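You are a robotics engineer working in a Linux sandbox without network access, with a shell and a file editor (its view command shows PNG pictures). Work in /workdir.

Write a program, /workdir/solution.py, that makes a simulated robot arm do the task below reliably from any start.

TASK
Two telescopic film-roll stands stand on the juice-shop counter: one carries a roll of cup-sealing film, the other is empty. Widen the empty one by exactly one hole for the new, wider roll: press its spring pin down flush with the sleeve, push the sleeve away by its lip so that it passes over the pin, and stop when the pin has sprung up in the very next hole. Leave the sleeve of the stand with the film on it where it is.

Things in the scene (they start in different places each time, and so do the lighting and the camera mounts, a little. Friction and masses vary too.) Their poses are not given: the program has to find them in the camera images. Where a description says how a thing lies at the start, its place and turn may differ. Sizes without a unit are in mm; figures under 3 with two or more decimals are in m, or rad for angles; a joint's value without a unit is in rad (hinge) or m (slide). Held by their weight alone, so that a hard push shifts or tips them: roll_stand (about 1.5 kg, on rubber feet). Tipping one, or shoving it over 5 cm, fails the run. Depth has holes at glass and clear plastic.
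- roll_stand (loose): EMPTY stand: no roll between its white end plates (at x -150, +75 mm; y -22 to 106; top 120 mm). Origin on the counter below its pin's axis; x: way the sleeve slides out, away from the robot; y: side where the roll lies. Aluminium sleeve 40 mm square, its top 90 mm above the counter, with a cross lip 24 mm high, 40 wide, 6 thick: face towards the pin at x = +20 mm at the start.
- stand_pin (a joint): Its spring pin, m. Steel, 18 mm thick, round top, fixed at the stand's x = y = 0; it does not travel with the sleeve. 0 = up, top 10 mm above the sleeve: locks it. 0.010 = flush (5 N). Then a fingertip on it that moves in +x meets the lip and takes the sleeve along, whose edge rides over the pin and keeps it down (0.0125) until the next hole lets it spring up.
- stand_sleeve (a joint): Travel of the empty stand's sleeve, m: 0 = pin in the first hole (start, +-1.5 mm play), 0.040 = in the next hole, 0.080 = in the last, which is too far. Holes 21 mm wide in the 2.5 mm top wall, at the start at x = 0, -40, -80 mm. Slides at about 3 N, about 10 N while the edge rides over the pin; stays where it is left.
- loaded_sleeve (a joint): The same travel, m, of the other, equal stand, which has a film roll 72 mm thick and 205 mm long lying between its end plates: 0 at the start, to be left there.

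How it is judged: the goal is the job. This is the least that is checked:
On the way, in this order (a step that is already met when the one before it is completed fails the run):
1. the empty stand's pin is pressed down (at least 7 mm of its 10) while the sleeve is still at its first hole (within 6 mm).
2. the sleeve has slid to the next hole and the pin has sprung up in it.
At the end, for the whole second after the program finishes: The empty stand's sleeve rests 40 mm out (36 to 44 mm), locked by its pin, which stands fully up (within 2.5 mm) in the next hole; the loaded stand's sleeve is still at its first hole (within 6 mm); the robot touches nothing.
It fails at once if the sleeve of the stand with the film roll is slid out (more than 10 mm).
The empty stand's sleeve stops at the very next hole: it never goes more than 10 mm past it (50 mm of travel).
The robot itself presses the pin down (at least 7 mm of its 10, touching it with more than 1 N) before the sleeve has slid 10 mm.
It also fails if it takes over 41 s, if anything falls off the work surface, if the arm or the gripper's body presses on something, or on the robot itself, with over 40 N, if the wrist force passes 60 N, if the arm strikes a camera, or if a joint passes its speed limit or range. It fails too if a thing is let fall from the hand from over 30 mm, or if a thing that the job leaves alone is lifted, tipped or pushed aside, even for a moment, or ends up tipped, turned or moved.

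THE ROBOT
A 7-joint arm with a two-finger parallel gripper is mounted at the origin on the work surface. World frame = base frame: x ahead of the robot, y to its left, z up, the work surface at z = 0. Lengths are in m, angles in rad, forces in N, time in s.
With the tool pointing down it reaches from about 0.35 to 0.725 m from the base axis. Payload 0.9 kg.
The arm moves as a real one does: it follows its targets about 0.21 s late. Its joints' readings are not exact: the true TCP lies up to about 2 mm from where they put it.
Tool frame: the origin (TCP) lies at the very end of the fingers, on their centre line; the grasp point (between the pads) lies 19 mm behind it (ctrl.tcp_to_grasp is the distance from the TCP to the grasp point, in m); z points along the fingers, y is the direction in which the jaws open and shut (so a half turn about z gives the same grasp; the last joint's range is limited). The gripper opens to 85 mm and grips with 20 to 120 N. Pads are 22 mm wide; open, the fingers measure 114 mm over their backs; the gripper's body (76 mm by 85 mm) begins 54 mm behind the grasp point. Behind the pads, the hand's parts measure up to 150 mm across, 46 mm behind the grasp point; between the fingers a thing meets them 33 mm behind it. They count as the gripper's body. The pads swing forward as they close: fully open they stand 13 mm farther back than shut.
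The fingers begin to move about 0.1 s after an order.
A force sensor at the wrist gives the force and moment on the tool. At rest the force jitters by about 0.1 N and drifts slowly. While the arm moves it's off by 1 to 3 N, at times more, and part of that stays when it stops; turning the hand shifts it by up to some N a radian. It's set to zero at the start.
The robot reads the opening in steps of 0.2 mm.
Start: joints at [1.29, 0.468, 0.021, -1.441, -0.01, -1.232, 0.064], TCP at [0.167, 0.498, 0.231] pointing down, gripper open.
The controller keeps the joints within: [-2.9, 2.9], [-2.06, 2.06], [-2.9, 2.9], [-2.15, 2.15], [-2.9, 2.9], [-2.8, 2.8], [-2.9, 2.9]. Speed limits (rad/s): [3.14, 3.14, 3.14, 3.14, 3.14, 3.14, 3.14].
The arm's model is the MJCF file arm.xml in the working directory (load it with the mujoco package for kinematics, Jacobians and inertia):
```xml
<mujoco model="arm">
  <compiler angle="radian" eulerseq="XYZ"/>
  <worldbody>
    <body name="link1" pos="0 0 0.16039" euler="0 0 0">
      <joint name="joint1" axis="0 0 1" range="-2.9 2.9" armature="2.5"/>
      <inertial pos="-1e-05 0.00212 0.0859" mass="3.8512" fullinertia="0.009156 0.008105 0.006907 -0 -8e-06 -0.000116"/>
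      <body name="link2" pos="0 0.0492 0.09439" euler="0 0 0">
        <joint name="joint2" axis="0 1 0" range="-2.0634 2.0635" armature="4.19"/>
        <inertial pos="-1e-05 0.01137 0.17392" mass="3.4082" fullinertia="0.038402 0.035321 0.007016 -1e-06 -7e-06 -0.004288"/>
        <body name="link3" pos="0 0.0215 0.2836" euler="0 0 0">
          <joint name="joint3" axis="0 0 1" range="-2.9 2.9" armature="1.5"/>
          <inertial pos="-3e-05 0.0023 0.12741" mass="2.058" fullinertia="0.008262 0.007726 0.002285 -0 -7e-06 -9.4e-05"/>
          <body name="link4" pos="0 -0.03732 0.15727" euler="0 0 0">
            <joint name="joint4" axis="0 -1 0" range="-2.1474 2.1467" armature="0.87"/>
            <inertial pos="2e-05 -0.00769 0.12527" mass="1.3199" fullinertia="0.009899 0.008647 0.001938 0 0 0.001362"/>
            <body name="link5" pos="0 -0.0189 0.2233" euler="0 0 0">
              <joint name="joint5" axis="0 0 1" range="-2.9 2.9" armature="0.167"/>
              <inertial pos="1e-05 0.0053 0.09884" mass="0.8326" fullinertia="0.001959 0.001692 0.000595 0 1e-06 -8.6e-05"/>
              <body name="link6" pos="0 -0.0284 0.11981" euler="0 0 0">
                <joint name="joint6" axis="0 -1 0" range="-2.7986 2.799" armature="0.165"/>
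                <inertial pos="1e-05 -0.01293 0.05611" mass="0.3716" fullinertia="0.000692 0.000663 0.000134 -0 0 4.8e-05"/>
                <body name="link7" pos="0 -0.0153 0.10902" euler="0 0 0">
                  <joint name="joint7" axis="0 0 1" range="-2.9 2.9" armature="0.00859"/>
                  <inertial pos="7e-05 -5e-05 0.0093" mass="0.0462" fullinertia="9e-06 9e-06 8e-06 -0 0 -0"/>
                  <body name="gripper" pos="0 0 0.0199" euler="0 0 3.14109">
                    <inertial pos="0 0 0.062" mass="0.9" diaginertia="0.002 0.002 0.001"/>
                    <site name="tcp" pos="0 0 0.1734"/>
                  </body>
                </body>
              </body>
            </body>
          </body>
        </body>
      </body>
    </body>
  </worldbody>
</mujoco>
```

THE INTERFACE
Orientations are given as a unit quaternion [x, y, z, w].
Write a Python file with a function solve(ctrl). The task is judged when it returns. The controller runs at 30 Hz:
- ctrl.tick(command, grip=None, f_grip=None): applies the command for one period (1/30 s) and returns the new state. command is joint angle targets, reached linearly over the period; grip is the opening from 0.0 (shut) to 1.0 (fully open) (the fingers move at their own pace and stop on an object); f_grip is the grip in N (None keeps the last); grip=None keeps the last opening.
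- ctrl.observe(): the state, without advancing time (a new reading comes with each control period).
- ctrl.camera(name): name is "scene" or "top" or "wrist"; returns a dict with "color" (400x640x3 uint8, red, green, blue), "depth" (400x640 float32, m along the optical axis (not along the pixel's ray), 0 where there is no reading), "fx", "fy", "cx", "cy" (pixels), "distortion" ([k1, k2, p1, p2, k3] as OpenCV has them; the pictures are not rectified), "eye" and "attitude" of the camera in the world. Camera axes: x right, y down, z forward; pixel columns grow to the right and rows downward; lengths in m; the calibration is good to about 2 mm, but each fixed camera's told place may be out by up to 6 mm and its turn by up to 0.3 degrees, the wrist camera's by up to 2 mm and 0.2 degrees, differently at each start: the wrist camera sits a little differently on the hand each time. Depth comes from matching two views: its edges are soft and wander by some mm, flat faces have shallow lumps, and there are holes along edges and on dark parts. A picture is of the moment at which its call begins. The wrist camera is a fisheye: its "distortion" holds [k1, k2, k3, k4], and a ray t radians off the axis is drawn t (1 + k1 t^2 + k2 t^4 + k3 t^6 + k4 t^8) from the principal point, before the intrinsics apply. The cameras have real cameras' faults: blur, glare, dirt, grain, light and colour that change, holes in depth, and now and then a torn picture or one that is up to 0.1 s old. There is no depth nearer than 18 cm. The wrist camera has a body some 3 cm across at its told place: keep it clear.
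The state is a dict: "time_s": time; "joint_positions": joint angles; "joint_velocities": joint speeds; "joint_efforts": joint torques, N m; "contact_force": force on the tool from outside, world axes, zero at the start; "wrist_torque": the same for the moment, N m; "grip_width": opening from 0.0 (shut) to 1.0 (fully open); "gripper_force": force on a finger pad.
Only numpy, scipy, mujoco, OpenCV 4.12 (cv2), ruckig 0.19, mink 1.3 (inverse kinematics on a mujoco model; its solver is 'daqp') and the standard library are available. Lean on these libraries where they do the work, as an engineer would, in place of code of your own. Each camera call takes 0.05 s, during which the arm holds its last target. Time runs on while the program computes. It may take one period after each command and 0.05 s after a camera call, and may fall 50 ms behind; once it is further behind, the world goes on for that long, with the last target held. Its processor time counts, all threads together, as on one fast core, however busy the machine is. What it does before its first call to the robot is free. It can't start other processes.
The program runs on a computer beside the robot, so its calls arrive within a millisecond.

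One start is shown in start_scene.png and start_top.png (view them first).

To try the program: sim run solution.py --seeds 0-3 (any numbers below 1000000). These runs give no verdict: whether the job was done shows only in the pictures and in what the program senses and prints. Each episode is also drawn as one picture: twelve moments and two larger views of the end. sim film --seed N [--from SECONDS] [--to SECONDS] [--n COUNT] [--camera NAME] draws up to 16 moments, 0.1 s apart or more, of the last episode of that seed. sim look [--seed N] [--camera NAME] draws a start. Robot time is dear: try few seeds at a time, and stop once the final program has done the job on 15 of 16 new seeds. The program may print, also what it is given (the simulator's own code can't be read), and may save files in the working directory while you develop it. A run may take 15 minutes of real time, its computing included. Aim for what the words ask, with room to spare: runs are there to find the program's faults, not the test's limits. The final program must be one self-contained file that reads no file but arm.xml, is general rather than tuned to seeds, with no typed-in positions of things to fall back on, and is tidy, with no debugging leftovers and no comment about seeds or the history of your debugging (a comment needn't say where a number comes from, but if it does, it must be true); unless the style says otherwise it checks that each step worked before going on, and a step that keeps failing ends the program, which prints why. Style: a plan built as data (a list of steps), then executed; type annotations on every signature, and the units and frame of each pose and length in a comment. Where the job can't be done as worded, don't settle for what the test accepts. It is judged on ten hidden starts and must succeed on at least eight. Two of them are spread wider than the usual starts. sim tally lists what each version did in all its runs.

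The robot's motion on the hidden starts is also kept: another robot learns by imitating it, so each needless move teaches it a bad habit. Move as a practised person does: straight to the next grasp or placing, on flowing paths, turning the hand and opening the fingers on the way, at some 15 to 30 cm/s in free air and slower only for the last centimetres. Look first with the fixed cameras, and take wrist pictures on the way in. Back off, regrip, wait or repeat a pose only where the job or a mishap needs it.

View /workdir/start_scene.png

View /workdir/start_top.png

```bash
cd /workdir; ls -la; sim --help; sim run --help; sim look --help; sim film --help; nproc; python -V; pip list 2>/dev/null
```

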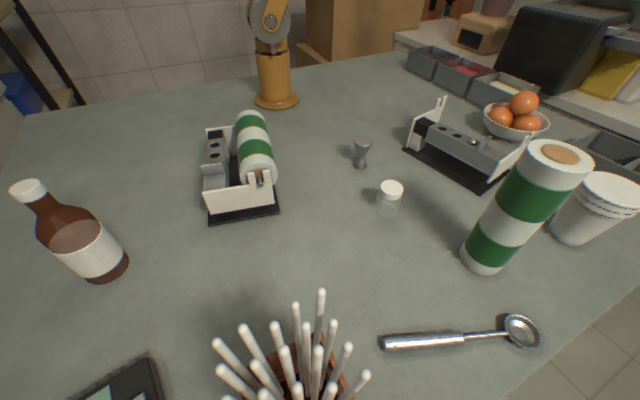

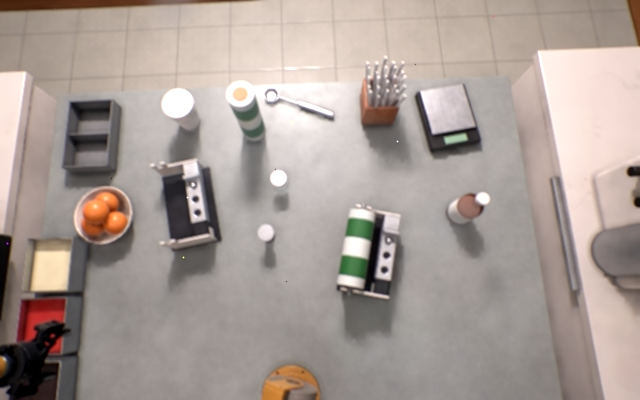

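```text
total 548
drwxr-xr-x  3 agent agent   4096 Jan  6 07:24 .
drwxr-xr-x 23 root  root    4096 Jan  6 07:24 ..
-rw-r--r--  1 agent agent   2388 Jan  1  1970 arm.xml
drwxr-xr-x  2 agent agent   4096 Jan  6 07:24 pics
-rw-r--r--  1 agent agent 274353 Jan  1  1970 start_scene.png
-rw-r--r--  1 agent agent 270229 Jan  1  1970 start_top.png
usage: sim [-h] {run,look,film,tally} ...

positional arguments:
  {run,look,film,tally}

options:
  -h, --help            show this help message and exit
usage: sim run [-h] [--seeds SEEDS] [--film] program

positional arguments:
  program

options:
  -h, --help     show this help message and exit
  --seeds SEEDS
  --film
usage: sim look [-h] [--seed SEED] [--camera CAMERA]

options:
  -h, --help       show this help message and exit
  --seed SEED
  --camera CAMERA
usage: sim film [-h] [--seed SEED] [--from START] [--to STOP] [--n N]
                [--camera CAMERA]

options:
  -h, --help       show this help message and exit
  --seed SEED
  --from START
  --to STOP
  --n N
  --camera CAMERA
4
Python 3.13.15
```

```bash
cd /workdir; for s in 1 2 3 4 5 6; do sim look --seed $s --camera top; done; sim look --seed 1 --camera wrist; ls pics; python -c "import matplotlib; print('mpl')"; python -c "import PIL"
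```

```text
picture: /workdir/pics/look_1.png
picture: /workdir/pics/look_2.png
picture: /workdir/pics/look_3.png
picture: /workdir/pics/look_4.png
picture: /workdir/pics/look_5.png
picture: /workdir/pics/look_6.png
picture: /workdir/pics/look_7.png
look_1.png
look_2.png
look_3.png
look_4.png
look_5.png
look_6.png
look_7.png
Traceback (most recent call last):
  File "<string>", line 1, in <module>
    import matplotlib; print('mpl')
    ^^^^^^^^^^^^^^^^^
ModuleNotFoundError: No module named 'matplotlib'
```

```bash
cd /workdir; python -c "
import cv2,numpy as np
im=[cv2.imread(f'pics/look_{i}.png') for i in range(1,7)]
print(im[0].shape)
cv2.imwrite('m.png',np.vstack([np.hstack(im[i:i+2]) for i in (0,2,4)]))"
```

View /workdir/m.png

View /workdir/pics/look_7.png

```text
(400, 640, 3)
```

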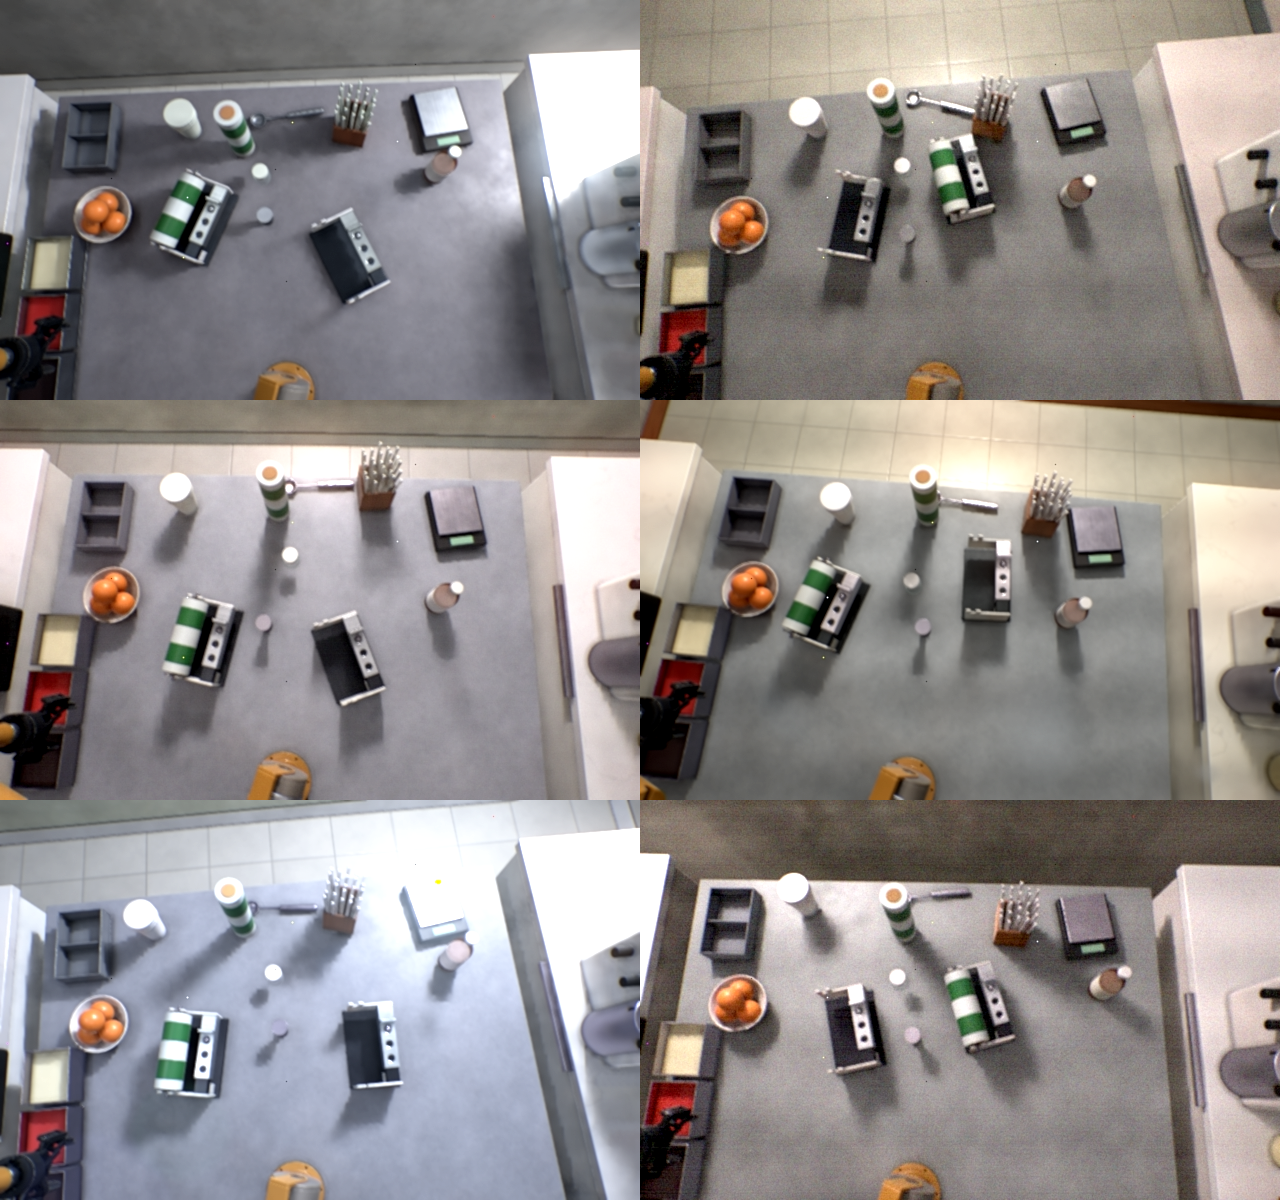

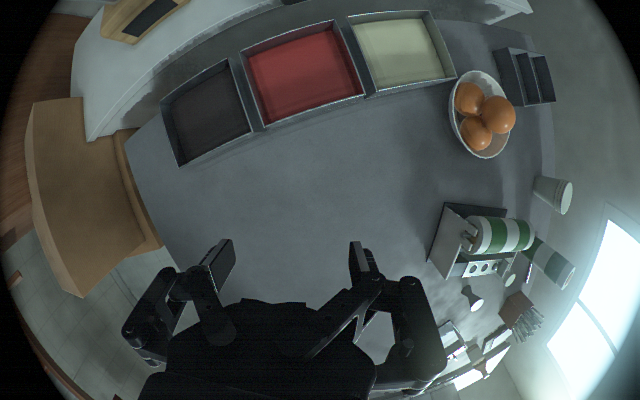

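```bash
cd /workdir; mkdir -p data; cat > cap.py <<'E'
import pickle,os
def solve(ctrl):
    d={'state':ctrl.observe()}
    for n in ('top','scene','wrist'): d[n]=ctrl.camera(n)
    d['top2']=ctrl.camera('top')
    i=len([f for f in os.listdir('data') if f.startswith('cap')])
    import time
    pickle.dump(d,open(f'data/cap_{i}_{os.getpid()}.pkl','wb'))
    if i==0:
        print(d['state'],ctrl.tcp_to_grasp)
    for n in ('top','scene','wrist'): print(n,{k:v for k,v in d[n].items() if k not in('color','depth')})
E
sim run cap.py --seeds 0-7 | cut -c1-700; ls data
```

```text
seed 0: ran (1.5 s)
  peaks (forces smoothed over 0.04 s; joint_speed as a share of its limit): {'wrist_N': 0.1, 'joint_speed': 0.0}
  printed:
    top {'fx': 388.57, 'fy': 388.52, 'cx': 314.81, 'cy': 204.15, 'distortion': array([-0.04981,  0.05189, -0.00034,  0.00079, -0.01515]), 'eye': array([ 0.27370985, -0.10618964,  1.14980653]), 'attitude': array([-0.69396272,  0.71125322, -0.07931952,  0.0790127 ])}
    scene {'fx': 273.99999999999994, 'fy': 273.99999999999994, 'cx': 319.5, 'cy': 199.5, 'distortion': array([-0.0076,  0.0103,  0.    ,  0.    ,  0.    ]), 'eye': array([ 0.88196061, -0.32331624,  0.45545065]), 'attitude': array([ 0.80544321,  0.45062251, -0.18638523, -0.33683993])}
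    wrist {'fx': 213.0, 'fy': 213.1, 'cx': 319.5, 'cy': 199.5, 'distortion': array([-0.0129, -0.0052,  0.    ,  0.    ]), 'eye': array([0.21110389, 0.56894967, 0.3723186 ]), 'attitude': array([ 0.97399765, -0.1585067 , -0.02612222,  0.15975555])}
seed 1: ran (1.5 s)
  peaks (forces smoothed over 0.04 s; joint_speed as a share of its limit): {'wrist_N': 0.1, 'joint_speed': 0.0}
  printed:
    {'time_s': 0.0, 'joint_positions': array([ 1.29040197,  0.46906149,  0.02056002, -1.44204165, -0.00968372,
           -1.23199253,  0.06439473]), 'joint_velocities': array([-0.00232059, -0.00021429,  0.0029287 ,  0.0075519 ,  0.0015444 ,
            0.00202195,  0.00098579]), 'joint_efforts': array([-4.50738298e-03, -2.14512421e+01, -9.31099003e-01,  1.05941548e+01,
           -4.77148959e-01, -1.63910970e-03,  4.77153555e-03]), 'contact_force': array([0., 0., 0.]), 'wrist_torque': array([ 0.00663666, -0.01518437,  0.00449245]), 'gripper_force': 0.0, 'grip_width': 1.0000936768149882} 0.0187
    top {'fx': 388.57, 'fy': 388.52, 'cx': 314.81, 'cy': 204.15, 'distortion': array([-0.04981,  0.05189, -0.00034,  0.00079, -0.01515]), 'eye': array([ 0.25620383, -0.09561709,  1.17086593]), 'attitude': array([-0.68819111,  0.71622836, -0.07996939,  0.08375461])}
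    scene {'fx': 273.99999999999994, 'fy': 273.99999999999994, 'cx': 319.5, 'cy': 199.5, 'distortion': array([-0.0076,  0.0103,  0.    ,  0.    ,  0.    ]), 'eye': array([ 0.88475403, -0.34473001,  0.41707608]), 'attitude': array([ 0.80514211,  0.42450779, -0.18929427, -0.36838431])}
    wrist {'fx': 213.0, 'fy': 213.1, 'cx': 319.5, 'cy': 199.5, 'distortion': array([-0.0129, -0.0052,  0.    ,  0.    ]), 'eye': array([0.2111019 , 0.56895071, 0.37232032]), 'attitude': array([ 0.97399765, -0.1585067 , -0.02612222,  0.15975555])}
seed 2: ran (1.5 s)
  peaks (forces smoothed over 0.04 s; joint_speed as a share of its limit): {'wrist_N': 0.1, 'joint_speed': 0.0}
  printed:
    top {'fx': 388.57, 'fy': 388.52, 'cx': 314.81, 'cy': 204.15, 'distortion': array([-0.04981,  0.05189, -0.00034,  0.00079, -0.01515]), 'eye': array([ 0.26763322, -0.07866179,  1.17617533]), 'attitude': array([-0.66753696,  0.73576713, -0.0854502 ,  0.07575882])}
    scene {'fx': 273.99999999999994, 'fy': 273.99999999999994, 'cx': 319.5, 'cy': 199.5, 'distortion': array([-0.0076,  0.0103,  0.    ,  0.    ,  0.    ]), 'eye': array([ 0.90126893, -0.31715932,  0.4412199 ]), 'attitude': array([ 0.79986842,  0.45808613, -0.20024362, -0.33206943])}
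    wrist {'fx': 213.0, 'fy': 213.1, 'cx': 319.5, 'cy': 199.5, 'distortion': array([-0.0129, -0.0052,  0.    ,  0.    ]), 'eye': array([0.21109948, 0.5689483 , 0.37232304]), 'attitude': array([ 0.97399765, -0.1585067 , -0.02612222,  0.15975555])}
seed 3: ran (1.5 s)
  peaks (forces smoothed over 0.04 s; joint_speed as a share of its limit): {'wrist_N': 0.1, 'joint_speed': 0.0}
  printed:
    top {'fx': 388.57, 'fy': 388.52, 'cx': 314.81, 'cy': 204.15, 'distortion': array([-0.04981,  0.05189, -0.00034,  0.00079, -0.01515]), 'eye': array([ 0.28066294, -0.09546004,  1.17708567]), 'attitude': array([ 0.71150484, -0.69573472,  0.06679737, -0.07247191])}
    scene {'fx': 273.99999999999994, 'fy': 273.99999999999994, 'cx': 319.5, 'cy': 199.5, 'distortion': array([-0.0076,  0.0103,  0.    ,  0.    ,  0.    ]), 'eye': array([ 0.90049276, -0.33260006,  0.44249479]), 'attitude': array([ 0.80319924,  0.44959054, -0.19321522, -0.33971637])}
    wrist {'fx': 213.0, 'fy': 213.1, 'cx': 319.5, 'cy': 199.5, 'distortion': array([-0.0129, -0.0052,  0.    ,  0.    ]), 'eye': array([0.21110281, 0.56894961, 0.37231963]), 'attitude': array([ 0.97399765, -0.1585067 , -0.02612222,  0.15975555])}
seed 4: ran (1.5 s)
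  peaks (forces smoothed over 0.04 s; joint_speed as a share of its limit): {'wrist_N': 0.1, 'joint_speed': 0.0}
  printed:
    top {'fx': 388.57, 'fy': 388.52, 'cx': 314.81, 'cy': 204.15, 'distortion': array([-0.04981,  0.05189, -0.00034,  0.00079, -0.01515]), 'eye': array([ 0.2572599, -0.10872  ,  1.1742548]), 'attitude': array([ 0.7309582 , -0.67244519,  0.08019576, -0.08417967])}
    scene {'fx': 273.99999999999994, 'fy': 273.99999999999994, 'cx': 319.5, 'cy': 199.5, 'distortion': array([-0.0076,  0.0103,  0.    ,  0.    ,  0.    ]), 'eye': array([ 0.8980641 , -0.30751717,  0.44213514]), 'attitude': array([ 0.79335522,  0.45027277, -0.20625721, -0.35397724])}
    wrist {'fx': 213.0, 'fy': 213.1, 'cx': 319.5, 'cy': 199.5, 'distortion': array([-0.0129, -0.0052,  0.    ,  0.    ]), 'eye': array([0.21110174, 0.56895177, 0.37232029]), 'attitude': array([ 0.97399765, -0.1585067 , -0.02612222,  0.15975555])}
seed 5: ran (1.5 s)
  peaks (forces smoothed over 0.04 s; joint_speed as a share of its limit): {'wrist_N': 0.1, 'joint_speed': 0.0}
  printed:
    top {'fx': 388.57, 'fy': 388.52, 'cx': 314.81, 'cy': 204.15, 'distortion': array([-0.04981,  0.05189, -0.00034,  0.00079, -0.01515]), 'eye': array([ 0.26615711, -0.083774  ,  1.16192765]), 'attitude': array([-0.66603881,  0.73769101, -0.08094345,  0.07518267])}
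    scene {'fx': 273.99999999999994, 'fy': 273.99999999999994, 'cx': 319.5, 'cy': 199.5, 'distortion': array([-0.0076,  0.0103,  0.    ,  0.    ,  0.    ]), 'eye': array([ 0.88829227, -0.33552109,  0.44132433]), 'attitude': array([ 0.80531225,  0.44159084, -0.18329662, -0.35053112])}
    wrist {'fx': 213.0, 'fy': 213.1, 'cx': 319.5, 'cy': 199.5, 'distortion': array([-0.0129, -0.0052,  0.    ,  0.    ]), 'eye': array([0.21110081, 0.56894762, 0.37232188]), 'attitude': array([ 0.97399765, -0.1585067 , -0.02612222,  0.15975555])}
seed 6: ran (1.5 s)
  peaks (forces smoothed over 0.04 s; joint_speed as a share of its limit): {'wrist_N': 0.1, 'joint_speed': 0.0}
  printed:
    top {'fx': 388.57, 'fy': 388.52, 'cx': 314.81, 'cy': 204.15, 'distortion': array([-0.04981,  0.05189, -0.00034,  0.00079, -0.01515]), 'eye': array([ 0.29332373, -0.1097718 ,  1.16433654]), 'attitude': array([ 0.71201243, -0.69442395,  0.07484691, -0.07219154])}
    scene {'fx': 273.99999999999994, 'fy': 273.99999999999994, 'cx': 319.5, 'cy': 199.5, 'distortion': array([-0.0076,  0.0103,  0.    ,  0.    ,  0.    ]), 'eye': array([ 0.8836231 , -0.32911481,  0.44799177]), 'attitude': array([ 0.80858515,  0.43514211, -0.1860798 , -0.34959364])}
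    wrist {'fx': 213.0, 'fy': 213.1, 'cx': 319.5, 'cy': 199.5, 'distortion': array([-0.0129, -0.0052,  0.    ,  0.    ]), 'eye': array([0.2111023 , 0.56895067, 0.37231995]), 'attitude': array([ 0.97399765, -0.1585067 , -0.02612222,  0.15975555])}
seed 7: ran (1.5 s)
  peaks (forces smoothed over 0.04 s; joint_speed as a share of its limit): {'wrist_N': 0.1, 'joint_speed': 0.0}
  printed:
    top {'fx': 388.57, 'fy': 388.52, 'cx': 314.81, 'cy': 204.15, 'distortion': array([-0.04981,  0.05189, -0.00034,  0.00079, -0.01515]), 'eye': array([ 0.25300011, -0.10504418,  1.15488218]), 'attitude': array([ 0.73779335, -0.66453191,  0.08210774, -0.08553733])}
    scene {'fx': 273.99999999999994, 'fy': 273.99999999999994, 'cx': 319.5, 'cy': 199.5, 'distortion': array([-0.0076,  0.0103,  0.    ,  0.    ,  0.    ]), 'eye': array([ 0.87620959, -0.34049744,  0.41641493]), 'attitude': array([ 0.81288566,  0.42288759, -0.19508516, -0.34974958])}
    wrist {'fx': 213.0, 'fy': 213.1, 'cx': 319.5, 'cy': 199.5, 'distortion': array([-0.0129, -0.0052,  0.    ,  0.    ]), 'eye': array([0.21110069, 0.56895353, 0.37232099]), 'attitude': array([ 0.97399765, -0.1585067 , -0.02612222,  0.15975555])}
8 run
cap_0_1380.pkl
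cap_1_1387.pkl
cap_2_1386.pkl
cap_3_1379.pkl
cap_4_2166.pkl
cap_5_2169.pkl
cap_6_2223.pkl
cap_7_2228.pkl
```

```bash
cd /workdir; cat > vis.py <<'E'
import pickle,glob,cv2,numpy as np
from scipy.spatial.transform import Rotation as Rot
def cloud(c):
    u,v=np.meshgrid(np.arange(640.),np.arange(400.))
    K=np.array([[c['fx'],0,c['cx']],[0,c['fy'],c['cy']],[0,0,1]])
    p=np.stack([u,v],-1).reshape(-1,1,2)
    D=np.array(c['distortion'],float)
    n=(cv2.fisheye.undistortPoints(p,K,D) if len(D)==4 else cv2.undistortPoints(p,K,D)).reshape(400,640,2)
    P=np.dstack([n,np.ones((400,640))])*c['depth'][...,None]
    return P@Rot.from_quat(c['attitude']).as_matrix().T+c['eye']
if __name__=='__main__':
    rows=[]
    for f in sorted(glob.glob('data/cap_*'))[:4]:
        d=pickle.load(open(f,'rb'));r=[]
        for n in('top','scene'):
            c=d[n];P=cloud(c);h=cv2.applyColorMap(np.clip((P[...,2]+.01)/.16*255,0,255).astype('u1'),cv2.COLORMAP_TURBO);h[c['depth']==0]=0
            if n=='top':
                r+= [cv2.resize(x[110:320,130:430],None,fx=1.9048,fy=1.9048)[:400] for x in (c['color'][...,::-1],h)]
            else: r.append(h)
        rows.append(np.hstack(r))
    cv2.imwrite('m.png',np.vstack(rows))
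E
python vis.py
```

View /workdir/m.png

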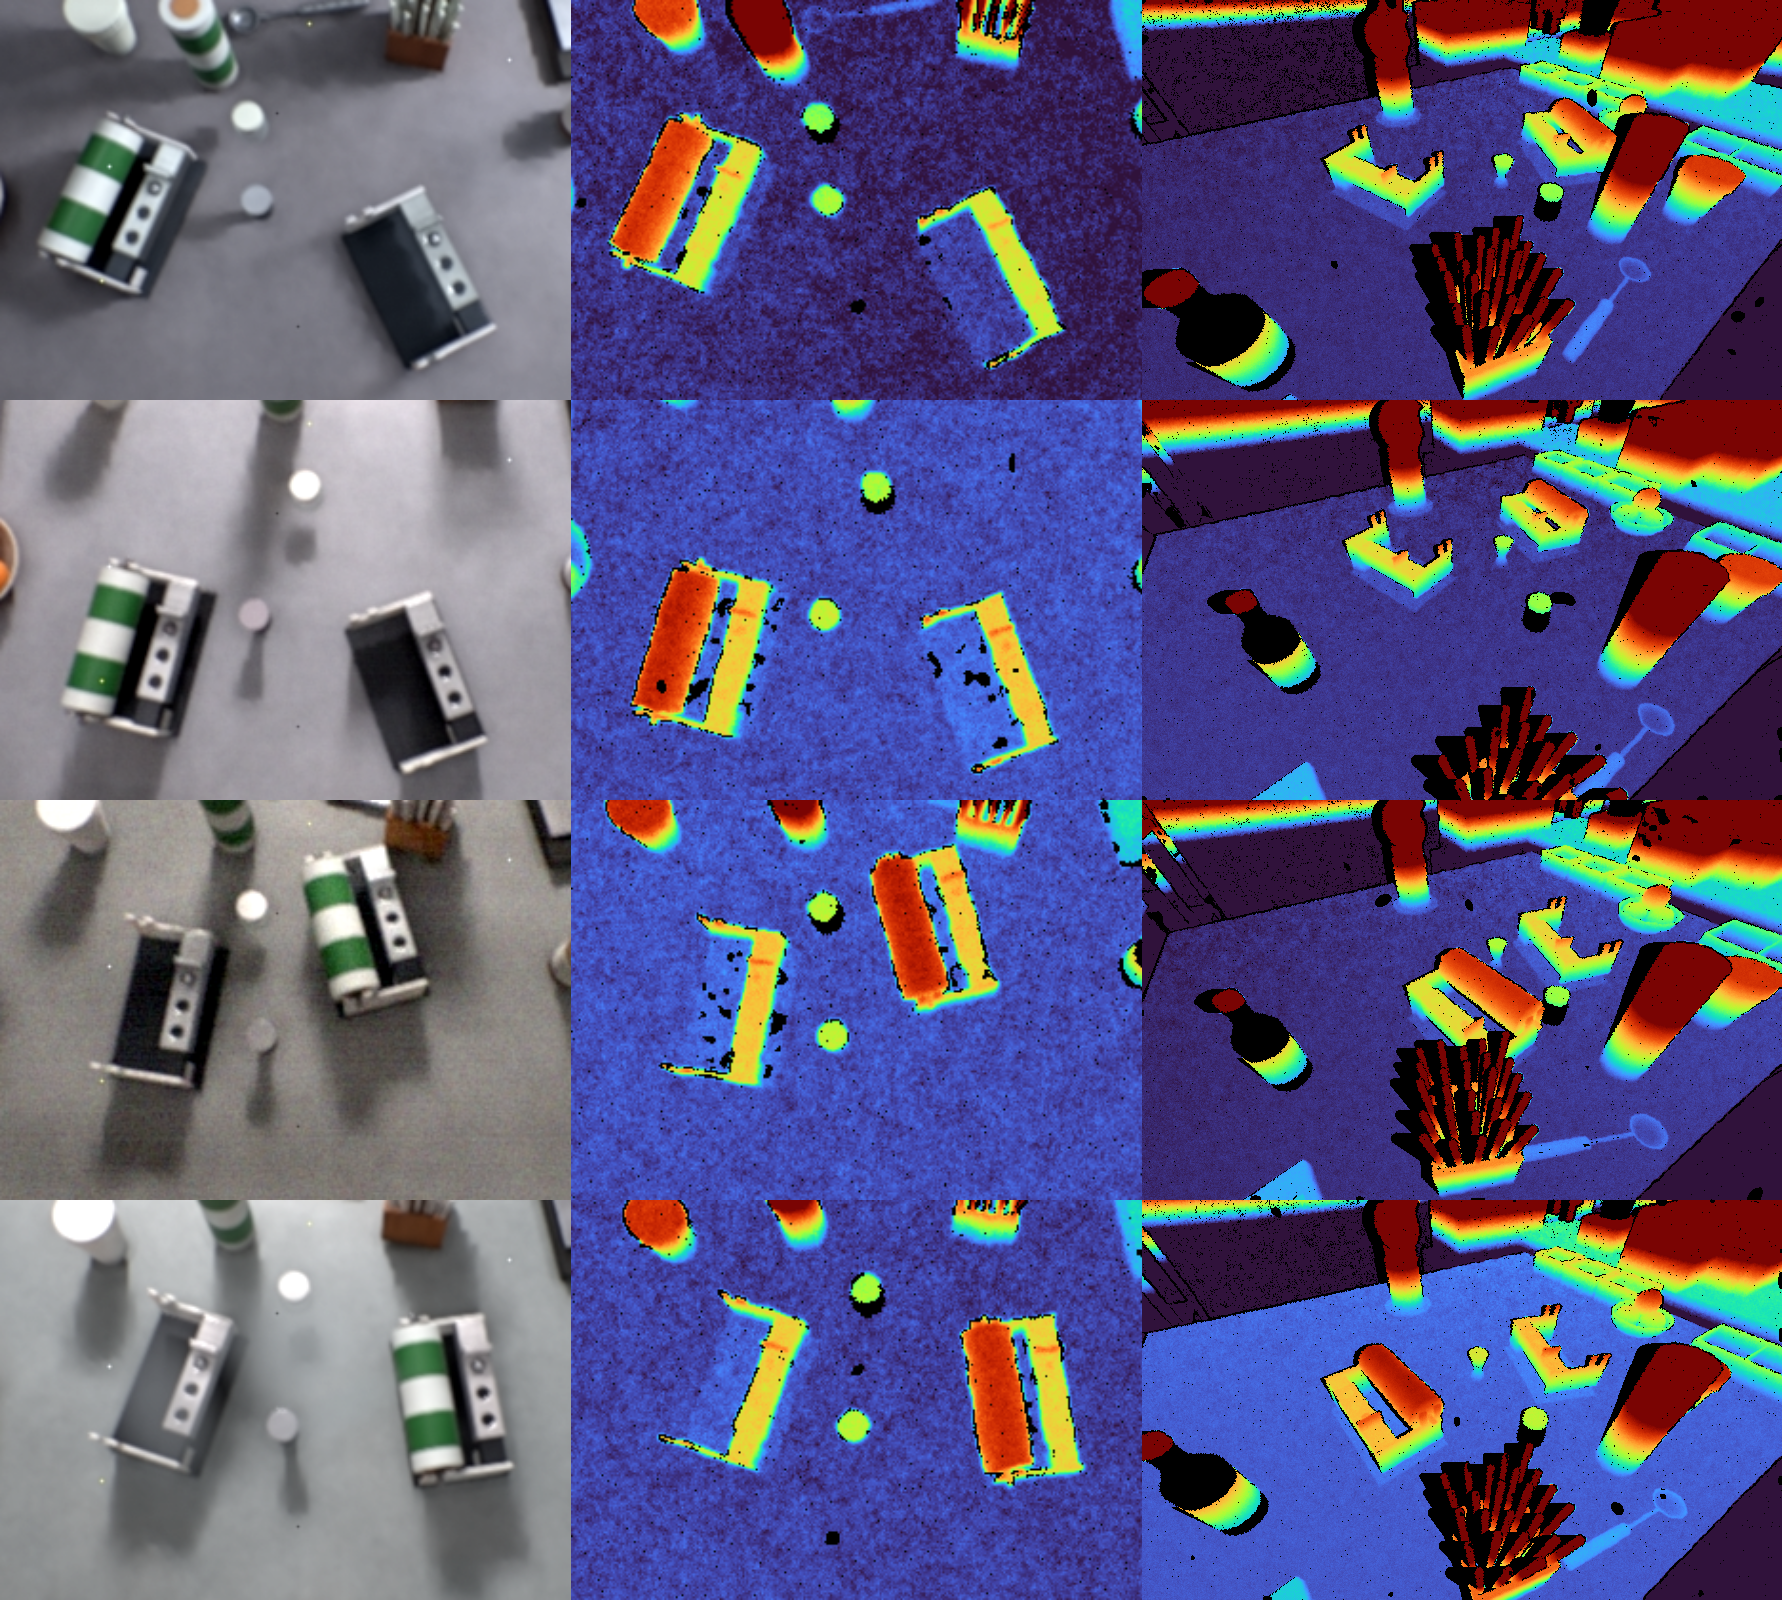

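```bash
cd /workdir; cat > v2.py <<'E'
from vis import *
import mujoco
m=mujoco.MjModel.from_xml_path('arm.xml');D=mujoco.MjData(m)
ims=[]
for f in sorted(glob.glob('data/cap_*')):
    d=pickle.load(open(f,'rb'))
    H=np.zeros((500,600))
    for n in('top','scene'):
        c=d[n];P=cloud(c)[c['depth']>0]
        i=((1.0-P[:,0])/.002).astype(int);j=((.6-P[:,1])/.002).astype(int);k=(i>=0)&(i<500)&(j>=0)&(j<600)
        np.maximum.at(H,(i[k],j[k]),P[k,2])
    print(f,H[60:200,150:450].max(),H[60:200,150:300].max())
    im=cv2.applyColorMap(np.clip(H/.3*255,0,255).astype('u1'),cv2.COLORMAP_TURBO)
    for r in(.35,.725): cv2.circle(im,(300,500),int(r/.002),(255,255,255))
    ims.append(im[:400])
cv2.imwrite('m.png',np.vstack([np.hstack(ims[i:i+2]) for i in(0,2,4,6)]))
D.qpos[:]=d['state']['joint_positions'];mujoco.mj_kinematics(m,D)
R=D.site_xmat[0].reshape(3,3);print(R,D.site_xpos[0]);print(R.T@(d['wrist']['eye']-D.site_xpos[0]));print(R.T@Rot.from_quat(d['wrist']['attitude']).as_matrix())
E
python v2.py
```

View /workdir/m.png

```text
data/cap_0_1380.pkl 0.24367291719633888 0.24367291719633888
data/cap_1_1387.pkl 0.2512055251540902 0.2512055251540902
data/cap_2_1386.pkl 0.2535098174915863 0.2535098174915863
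data/cap_3_1379.pkl 0.2499342799173332 0.2499342799173332
data/cap_4_2166.pkl 0.24628320790286973 0.24628320790286973
data/cap_5_2169.pkl 0.24576513038510706 0.24576513038510706
data/cap_6_2223.pkl 0.24801683847445666 0.24801683847445666
data/cap_7_2228.pkl 0.24883318165058665 0.24883318165058665
[[ 3.17155397e-01  9.48373436e-01 -5.28935865e-04]
 [ 9.48372484e-01 -3.17155829e-01 -1.34629211e-03]
 [-1.44454277e-03 -7.46444114e-05 -9.99998954e-01]] [0.16636566 0.49759445 0.23068897]
[ 0.08165835  0.019783   -0.14175161]
[[ 4.15418242e-05 -9.48052133e-01 -3.18114996e-01]
 [ 9.99999985e-01  9.23815598e-05 -1.44729774e-04]
 [ 1.66599330e-04 -3.18114985e-01  9.48052123e-01]]
```

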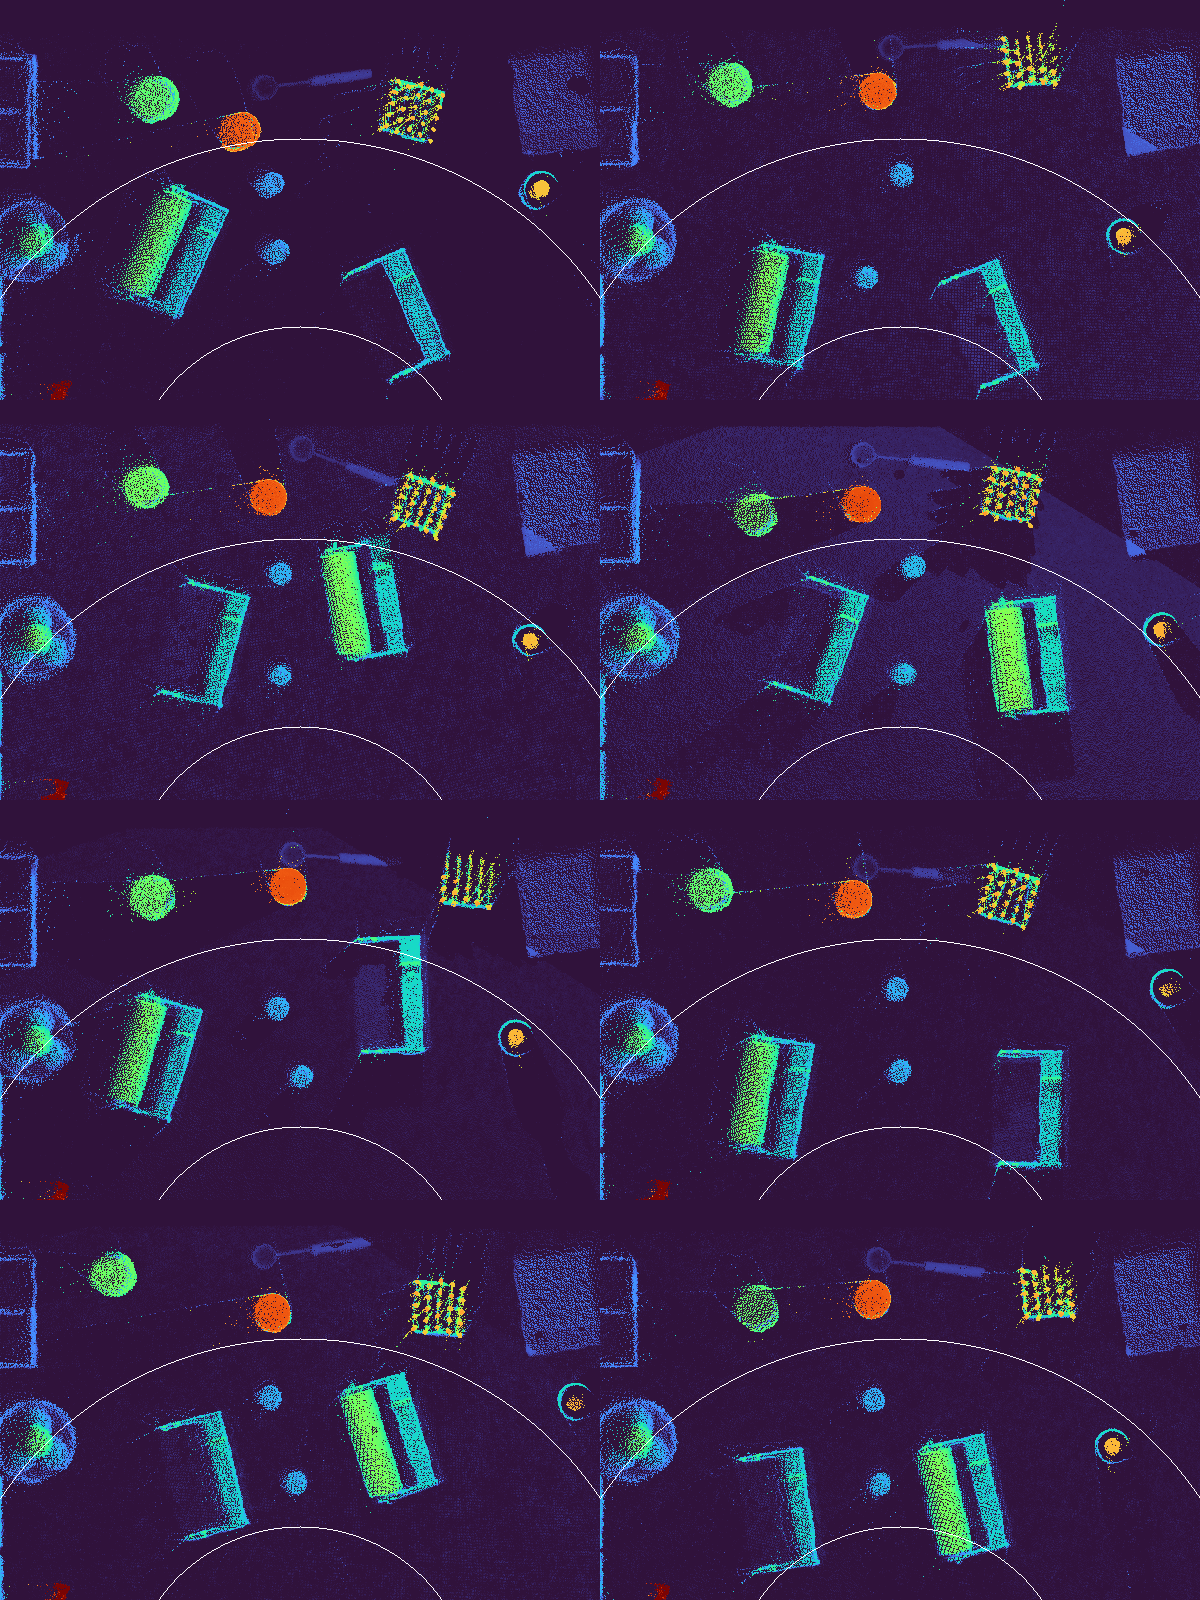

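```bash
cd /workdir; cat > base.py <<'E'
from __future__ import annotations
import functools
from dataclasses import dataclass
import cv2, mink, mujoco, numpy as np
from scipy.spatial.transform import Rotation
cv2.setNumThreads(1)
SLEEVE_TOP=0.090
@dataclass(frozen=True)
class Stand:
    x: float
    y: float
    yaw: float
    def to_world(self,p):
        return Rotation.from_euler('z',self.yaw).apply(p)+[self.x,self.y,0]
    def to_stand(self,p):
        return (p-[self.x,self.y,0])@Rotation.from_euler('z',self.yaw).as_matrix()
def cloud(c,step=1):
    v,u=np.nonzero(c['depth'][::step,::step]);v*=step;u*=step
    K=np.array([[c['fx'],0,c['cx']],[0,c['fy'],c['cy']],[0,0,1]])
    p=np.stack([u,v],-1).reshape(-1,1,2).astype('f4')
    D=np.array(c['distortion'],float)
    n=(cv2.fisheye.undistortPoints(p,K,D) if len(D)==4 else cv2.undistortPoints(p,K,D)).reshape(-1,2)
    P=np.c_[n,np.ones(len(n))]*c['depth'][v,u,None]
    return P@Rotation.from_quat(c['attitude']).as_matrix().T+c['eye']
CELL=.005;LO=np.array([.15,-.6]);SH=(160,240)
def hmap(P):
    ij=np.floor((P[:,:2]-LO)/CELL).astype(int);k=((ij>=0)&(ij<SH)).all(1);P=P[k];ij=ij[k]
    g=P[np.abs(P[:,2])<.03][::20]
    for tol in(.008,.004,.004):
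        co=np.linalg.lstsq(np.c_[g[:,:2],np.ones(len(g))],g[:,2],rcond=None)[0]
        g=g[np.abs(g[:,2]-g[:,:2]@co[:2]-co[2])<tol]
    H=np.full(SH,-1.);np.maximum.at(H,tuple(ij.T),P[:,2]-P[:,:2]@co[:2]-co[2])
    return H
def coarse(H):
    level=(np.abs(H-.092)<.016).astype('f4');high=(H>.05).astype('f4')
    g=np.arange(-40,41)*CELL;X,Y=np.meshgrid(g,g,indexing='ij');best=[]
    for yaw in np.radians(np.arange(-75,76,3)):
        x=X*np.cos(yaw)+Y*np.sin(yaw);y=-X*np.sin(yaw)+Y*np.cos(yaw)
        def box(a,b,c,d):
            m=(np.clip(np.minimum(x-a,b-x)/CELL+.5,0,1)*np.clip(np.minimum(y-c,d-y)/CELL+.5,0,1)).astype('f4');return m/m.sum()
        k1=box(-.15,.075,-.02,.02)
        k2=.25*(box(-.156,-.144,.025,.106)+box(.069,.081,.025,.106))-box(-.13,.055,.035,.1)-.5*box(-.15,.075,-.04,-.024)-.25*(box(-.18,-.16,-.02,.1)+box(.085,.105,-.02,.1))
        S=cv2.filter2D(level,-1,k1,borderType=0)+cv2.filter2D(high,-1,k2,borderType=0)
        i=np.unravel_index(S.argmax(),SH);best.append((S[i],*(LO+(np.array(i)+.5)*CELL),yaw))
    b=max(best);return b[0],Stand(*b[1:])
class Kin:
    def __init__(s,q):
        s.m=mujoco.MjModel.from_xml_path('arm.xml');s.c=mink.Configuration(s.m);s.c.update(q);s.d=mujoco.MjData(s.m)
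        s.t=mink.FrameTask('tcp','site',1.,.3,lm_damping=0.);s.p=mink.PostureTask(s.m,cost=[0,0,.01,0,.01,0,0]);s.p.set_target(np.zeros(7))
    def fk(s,q):
        s.d.qpos[:]=q;mujoco.mj_kinematics(s.m,s.d);R=s.d.site_xmat[0].reshape(3,3);return np.r_[s.d.site_xpos[0],np.arctan2(R[1,0],R[0,0])]
    def ik(s,p):
        c,n=np.cos(p[3]),np.sin(p[3]);R=np.array([[c,n,0],[n,-c,0],[0,0,-1.]])
        s.t.set_target(mink.SE3.from_rotation_and_translation(mink.SO3.from_matrix(R),np.array(p[:3])))
        for _ in range(3): s.c.integrate_inplace(mink.solve_ik(s.c,[s.t,s.p],1.,'daqp',damping=1e-3),1.)
        return s.c.q.copy()
if __name__=='__main__':
    import glob,pickle,time
    for f in sorted(glob.glob('data/cap_*')):
        d=pickle.load(open(f,'rb'))
        for n in('top','top2'):
            t=time.time();H=hmap(cloud(d[n]));t1=time.time();print(f,coarse(H),t1-t,time.time()-t1)
E
python base.py
cat base.py | sed '/^if __name__/,$d' > ex1.py; cat >> ex1.py <<'E'
import pickle,os
def solve(ctrl):
    top=ctrl.camera('top');sc,st=coarse(hmap(cloud(top)));print(sc,st)
    s=ctrl.observe();K=Kin(s['joint_positions']);p=K.fk(s['joint_positions']);log=[];pics=[]
    def go(g,T,shots=()):
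        nonlocal p
        n=int(T*30);a=p.copy()
        for i in range(1,n+1):
            u=i/n;p=a+(g-a)*(10*u**3-15*u**4+6*u**5);s=ctrl.tick(K.ik(p),grip=0.)
            log.append((s['time_s'],*p,*K.fk(s['joint_positions']),*s['contact_force'],s['grip_width']))
            if i in shots: pics.append((ctrl.observe(),ctrl.camera('wrist')))
    go(np.array([st.x,st.y,.21,st.yaw]),3.,(65,72,79,86));go(p,.5,(15,))
    go(np.array([st.x,st.y,.16,st.yaw]),.7);go(p,.4,(12,))
    go(np.array([st.x,st.y,.13,st.yaw]),.6);go(p,.4,(12,))
    pickle.dump(dict(st=(st.x,st.y,st.yaw),log=np.array(log),pics=pics),open(f'data/ex1_{st.x:.3f}_{st.y:.3f}.pkl','wb'))
E
sim run ex1.py --seeds 2-4
```

```text
data/cap_0_1380.pkl (np.float32(1.2175894), Stand(x=np.float64(0.4175), y=np.float64(-0.21249999999999997), yaw=np.float64(0.4188790204786391))) 0.4720158576965332 1.0770747661590576
data/cap_0_1380.pkl (np.float32(1.2405891), Stand(x=np.float64(0.4175), y=np.float64(-0.21249999999999997), yaw=np.float64(0.4188790204786391))) 0.3677256107330322 0.9904599189758301
data/cap_1_1387.pkl (np.float32(1.2942332), Stand(x=np.float64(0.40249999999999997), y=np.float64(-0.20749999999999996), yaw=np.float64(0.3665191429188092))) 0.5001649856567383 1.0474870204925537
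data/cap_1_1387.pkl (np.float32(1.280565), Stand(x=np.float64(0.40249999999999997), y=np.float64(-0.20749999999999996), yaw=np.float64(0.3665191429188092))) 0.0831601619720459 1.1529452800750732
data/cap_2_1386.pkl (np.float32(1.2463723), Stand(x=np.float64(0.5425), y=np.float64(0.13750000000000007), yaw=np.float64(-0.2617993877991494))) 0.08888697624206543 1.1119515895843506
data/cap_2_1386.pkl (np.float32(1.3244593), Stand(x=np.float64(0.5425), y=np.float64(0.14250000000000007), yaw=np.float64(-0.2617993877991494))) 0.06820321083068848 0.9763307571411133
data/cap_3_1379.pkl (np.float32(1.2973958), Stand(x=np.float64(0.5475), y=np.float64(0.11250000000000004), yaw=np.float64(-0.3141592653589793))) 0.12022161483764648 0.9877042770385742
data/cap_3_1379.pkl (np.float32(1.2738113), Stand(x=np.float64(0.5475), y=np.float64(0.11250000000000004), yaw=np.float64(-0.3141592653589793))) 0.09688687324523926 1.0146551132202148
data/cap_4_2166.pkl (np.float32(1.2377508), Stand(x=np.float64(0.6525000000000001), y=np.float64(-0.22249999999999998), yaw=np.float64(0.05235987755982989))) 0.41684842109680176 1.0196270942687988
data/cap_4_2166.pkl (np.float32(1.2535732), Stand(x=np.float64(0.6475), y=np.float64(-0.22249999999999998), yaw=np.float64(0.05235987755982989))) 0.07190227508544922 1.1383399963378906
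data/cap_5_2169.pkl (np.float32(1.1750237), Stand(x=np.float64(0.4125), y=np.float64(-0.3025), yaw=np.float64(-0.05235987755982989))) 0.09357857704162598 1.122253179550171
data/cap_5_2169.pkl (np.float32(1.181067), Stand(x=np.float64(0.4125), y=np.float64(-0.3025), yaw=np.float64(-0.05235987755982989))) 0.06983017921447754 1.1328213214874268
data/cap_6_2223.pkl (np.float32(1.3333536), Stand(x=np.float64(0.49250000000000005), y=np.float64(0.15750000000000008), yaw=np.float64(0.20943951023931956))) 0.09345841407775879 1.088310718536377
data/cap_6_2223.pkl (np.float32(1.3144531), Stand(x=np.float64(0.49250000000000005), y=np.float64(0.15750000000000008), yaw=np.float64(0.20943951023931956))) 0.4097561836242676 1.092515468597412
data/cap_7_2228.pkl (np.float32(1.2989905), Stand(x=np.float64(0.4225), y=np.float64(0.2025), yaw=np.float64(0.15707963267948966))) 0.1125795841217041 1.0580463409423828
data/cap_7_2228.pkl (np.float32(1.3113196), Stand(x=np.float64(0.4225), y=np.float64(0.2025), yaw=np.float64(0.15707963267948966))) 0.0745384693145752 1.0439221858978271
seed 2: ran (7.9 s, 0.6 s of it while the program computed)
  peaks (forces smoothed over 0.04 s; joint_speed as a share of its limit): {'wrist_N': 0.67, 'joint_speed': 0.22}
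  printed:
    1.3002177 Stand(x=np.float64(0.5425), y=np.float64(0.13750000000000007), yaw=np.float64(-0.2617993877991494))
seed 3: ran (7.98 s, 0.68 s of it while the program computed)
  peaks (forces smoothed over 0.04 s; joint_speed as a share of its limit): {'wrist_N': 0.94, 'joint_speed': 0.44}
  printed:
    1.2784207 Stand(x=np.float64(0.40249999999999997), y=np.float64(-0.20749999999999996), yaw=np.float64(0.3665191429188092))
seed 4: ran (7.8 s, 0.5 s of it while the program computed)
  peaks (forces smoothed over 0.04 s; joint_speed as a share of its limit): {'wrist_N': 1.15, 'joint_speed': 0.4}
  printed:
    1.2347274 Stand(x=np.float64(0.6475), y=np.float64(-0.22249999999999998), yaw=np.float64(0.05235987755982989))
seed 2 drawn, picture: /workdir/pics/film_11_2.png
seed 3 drawn, picture: /workdir/pics/film_11_3.png
seed 4 drawn, picture: /workdir/pics/film_11_4.png
3 run
```

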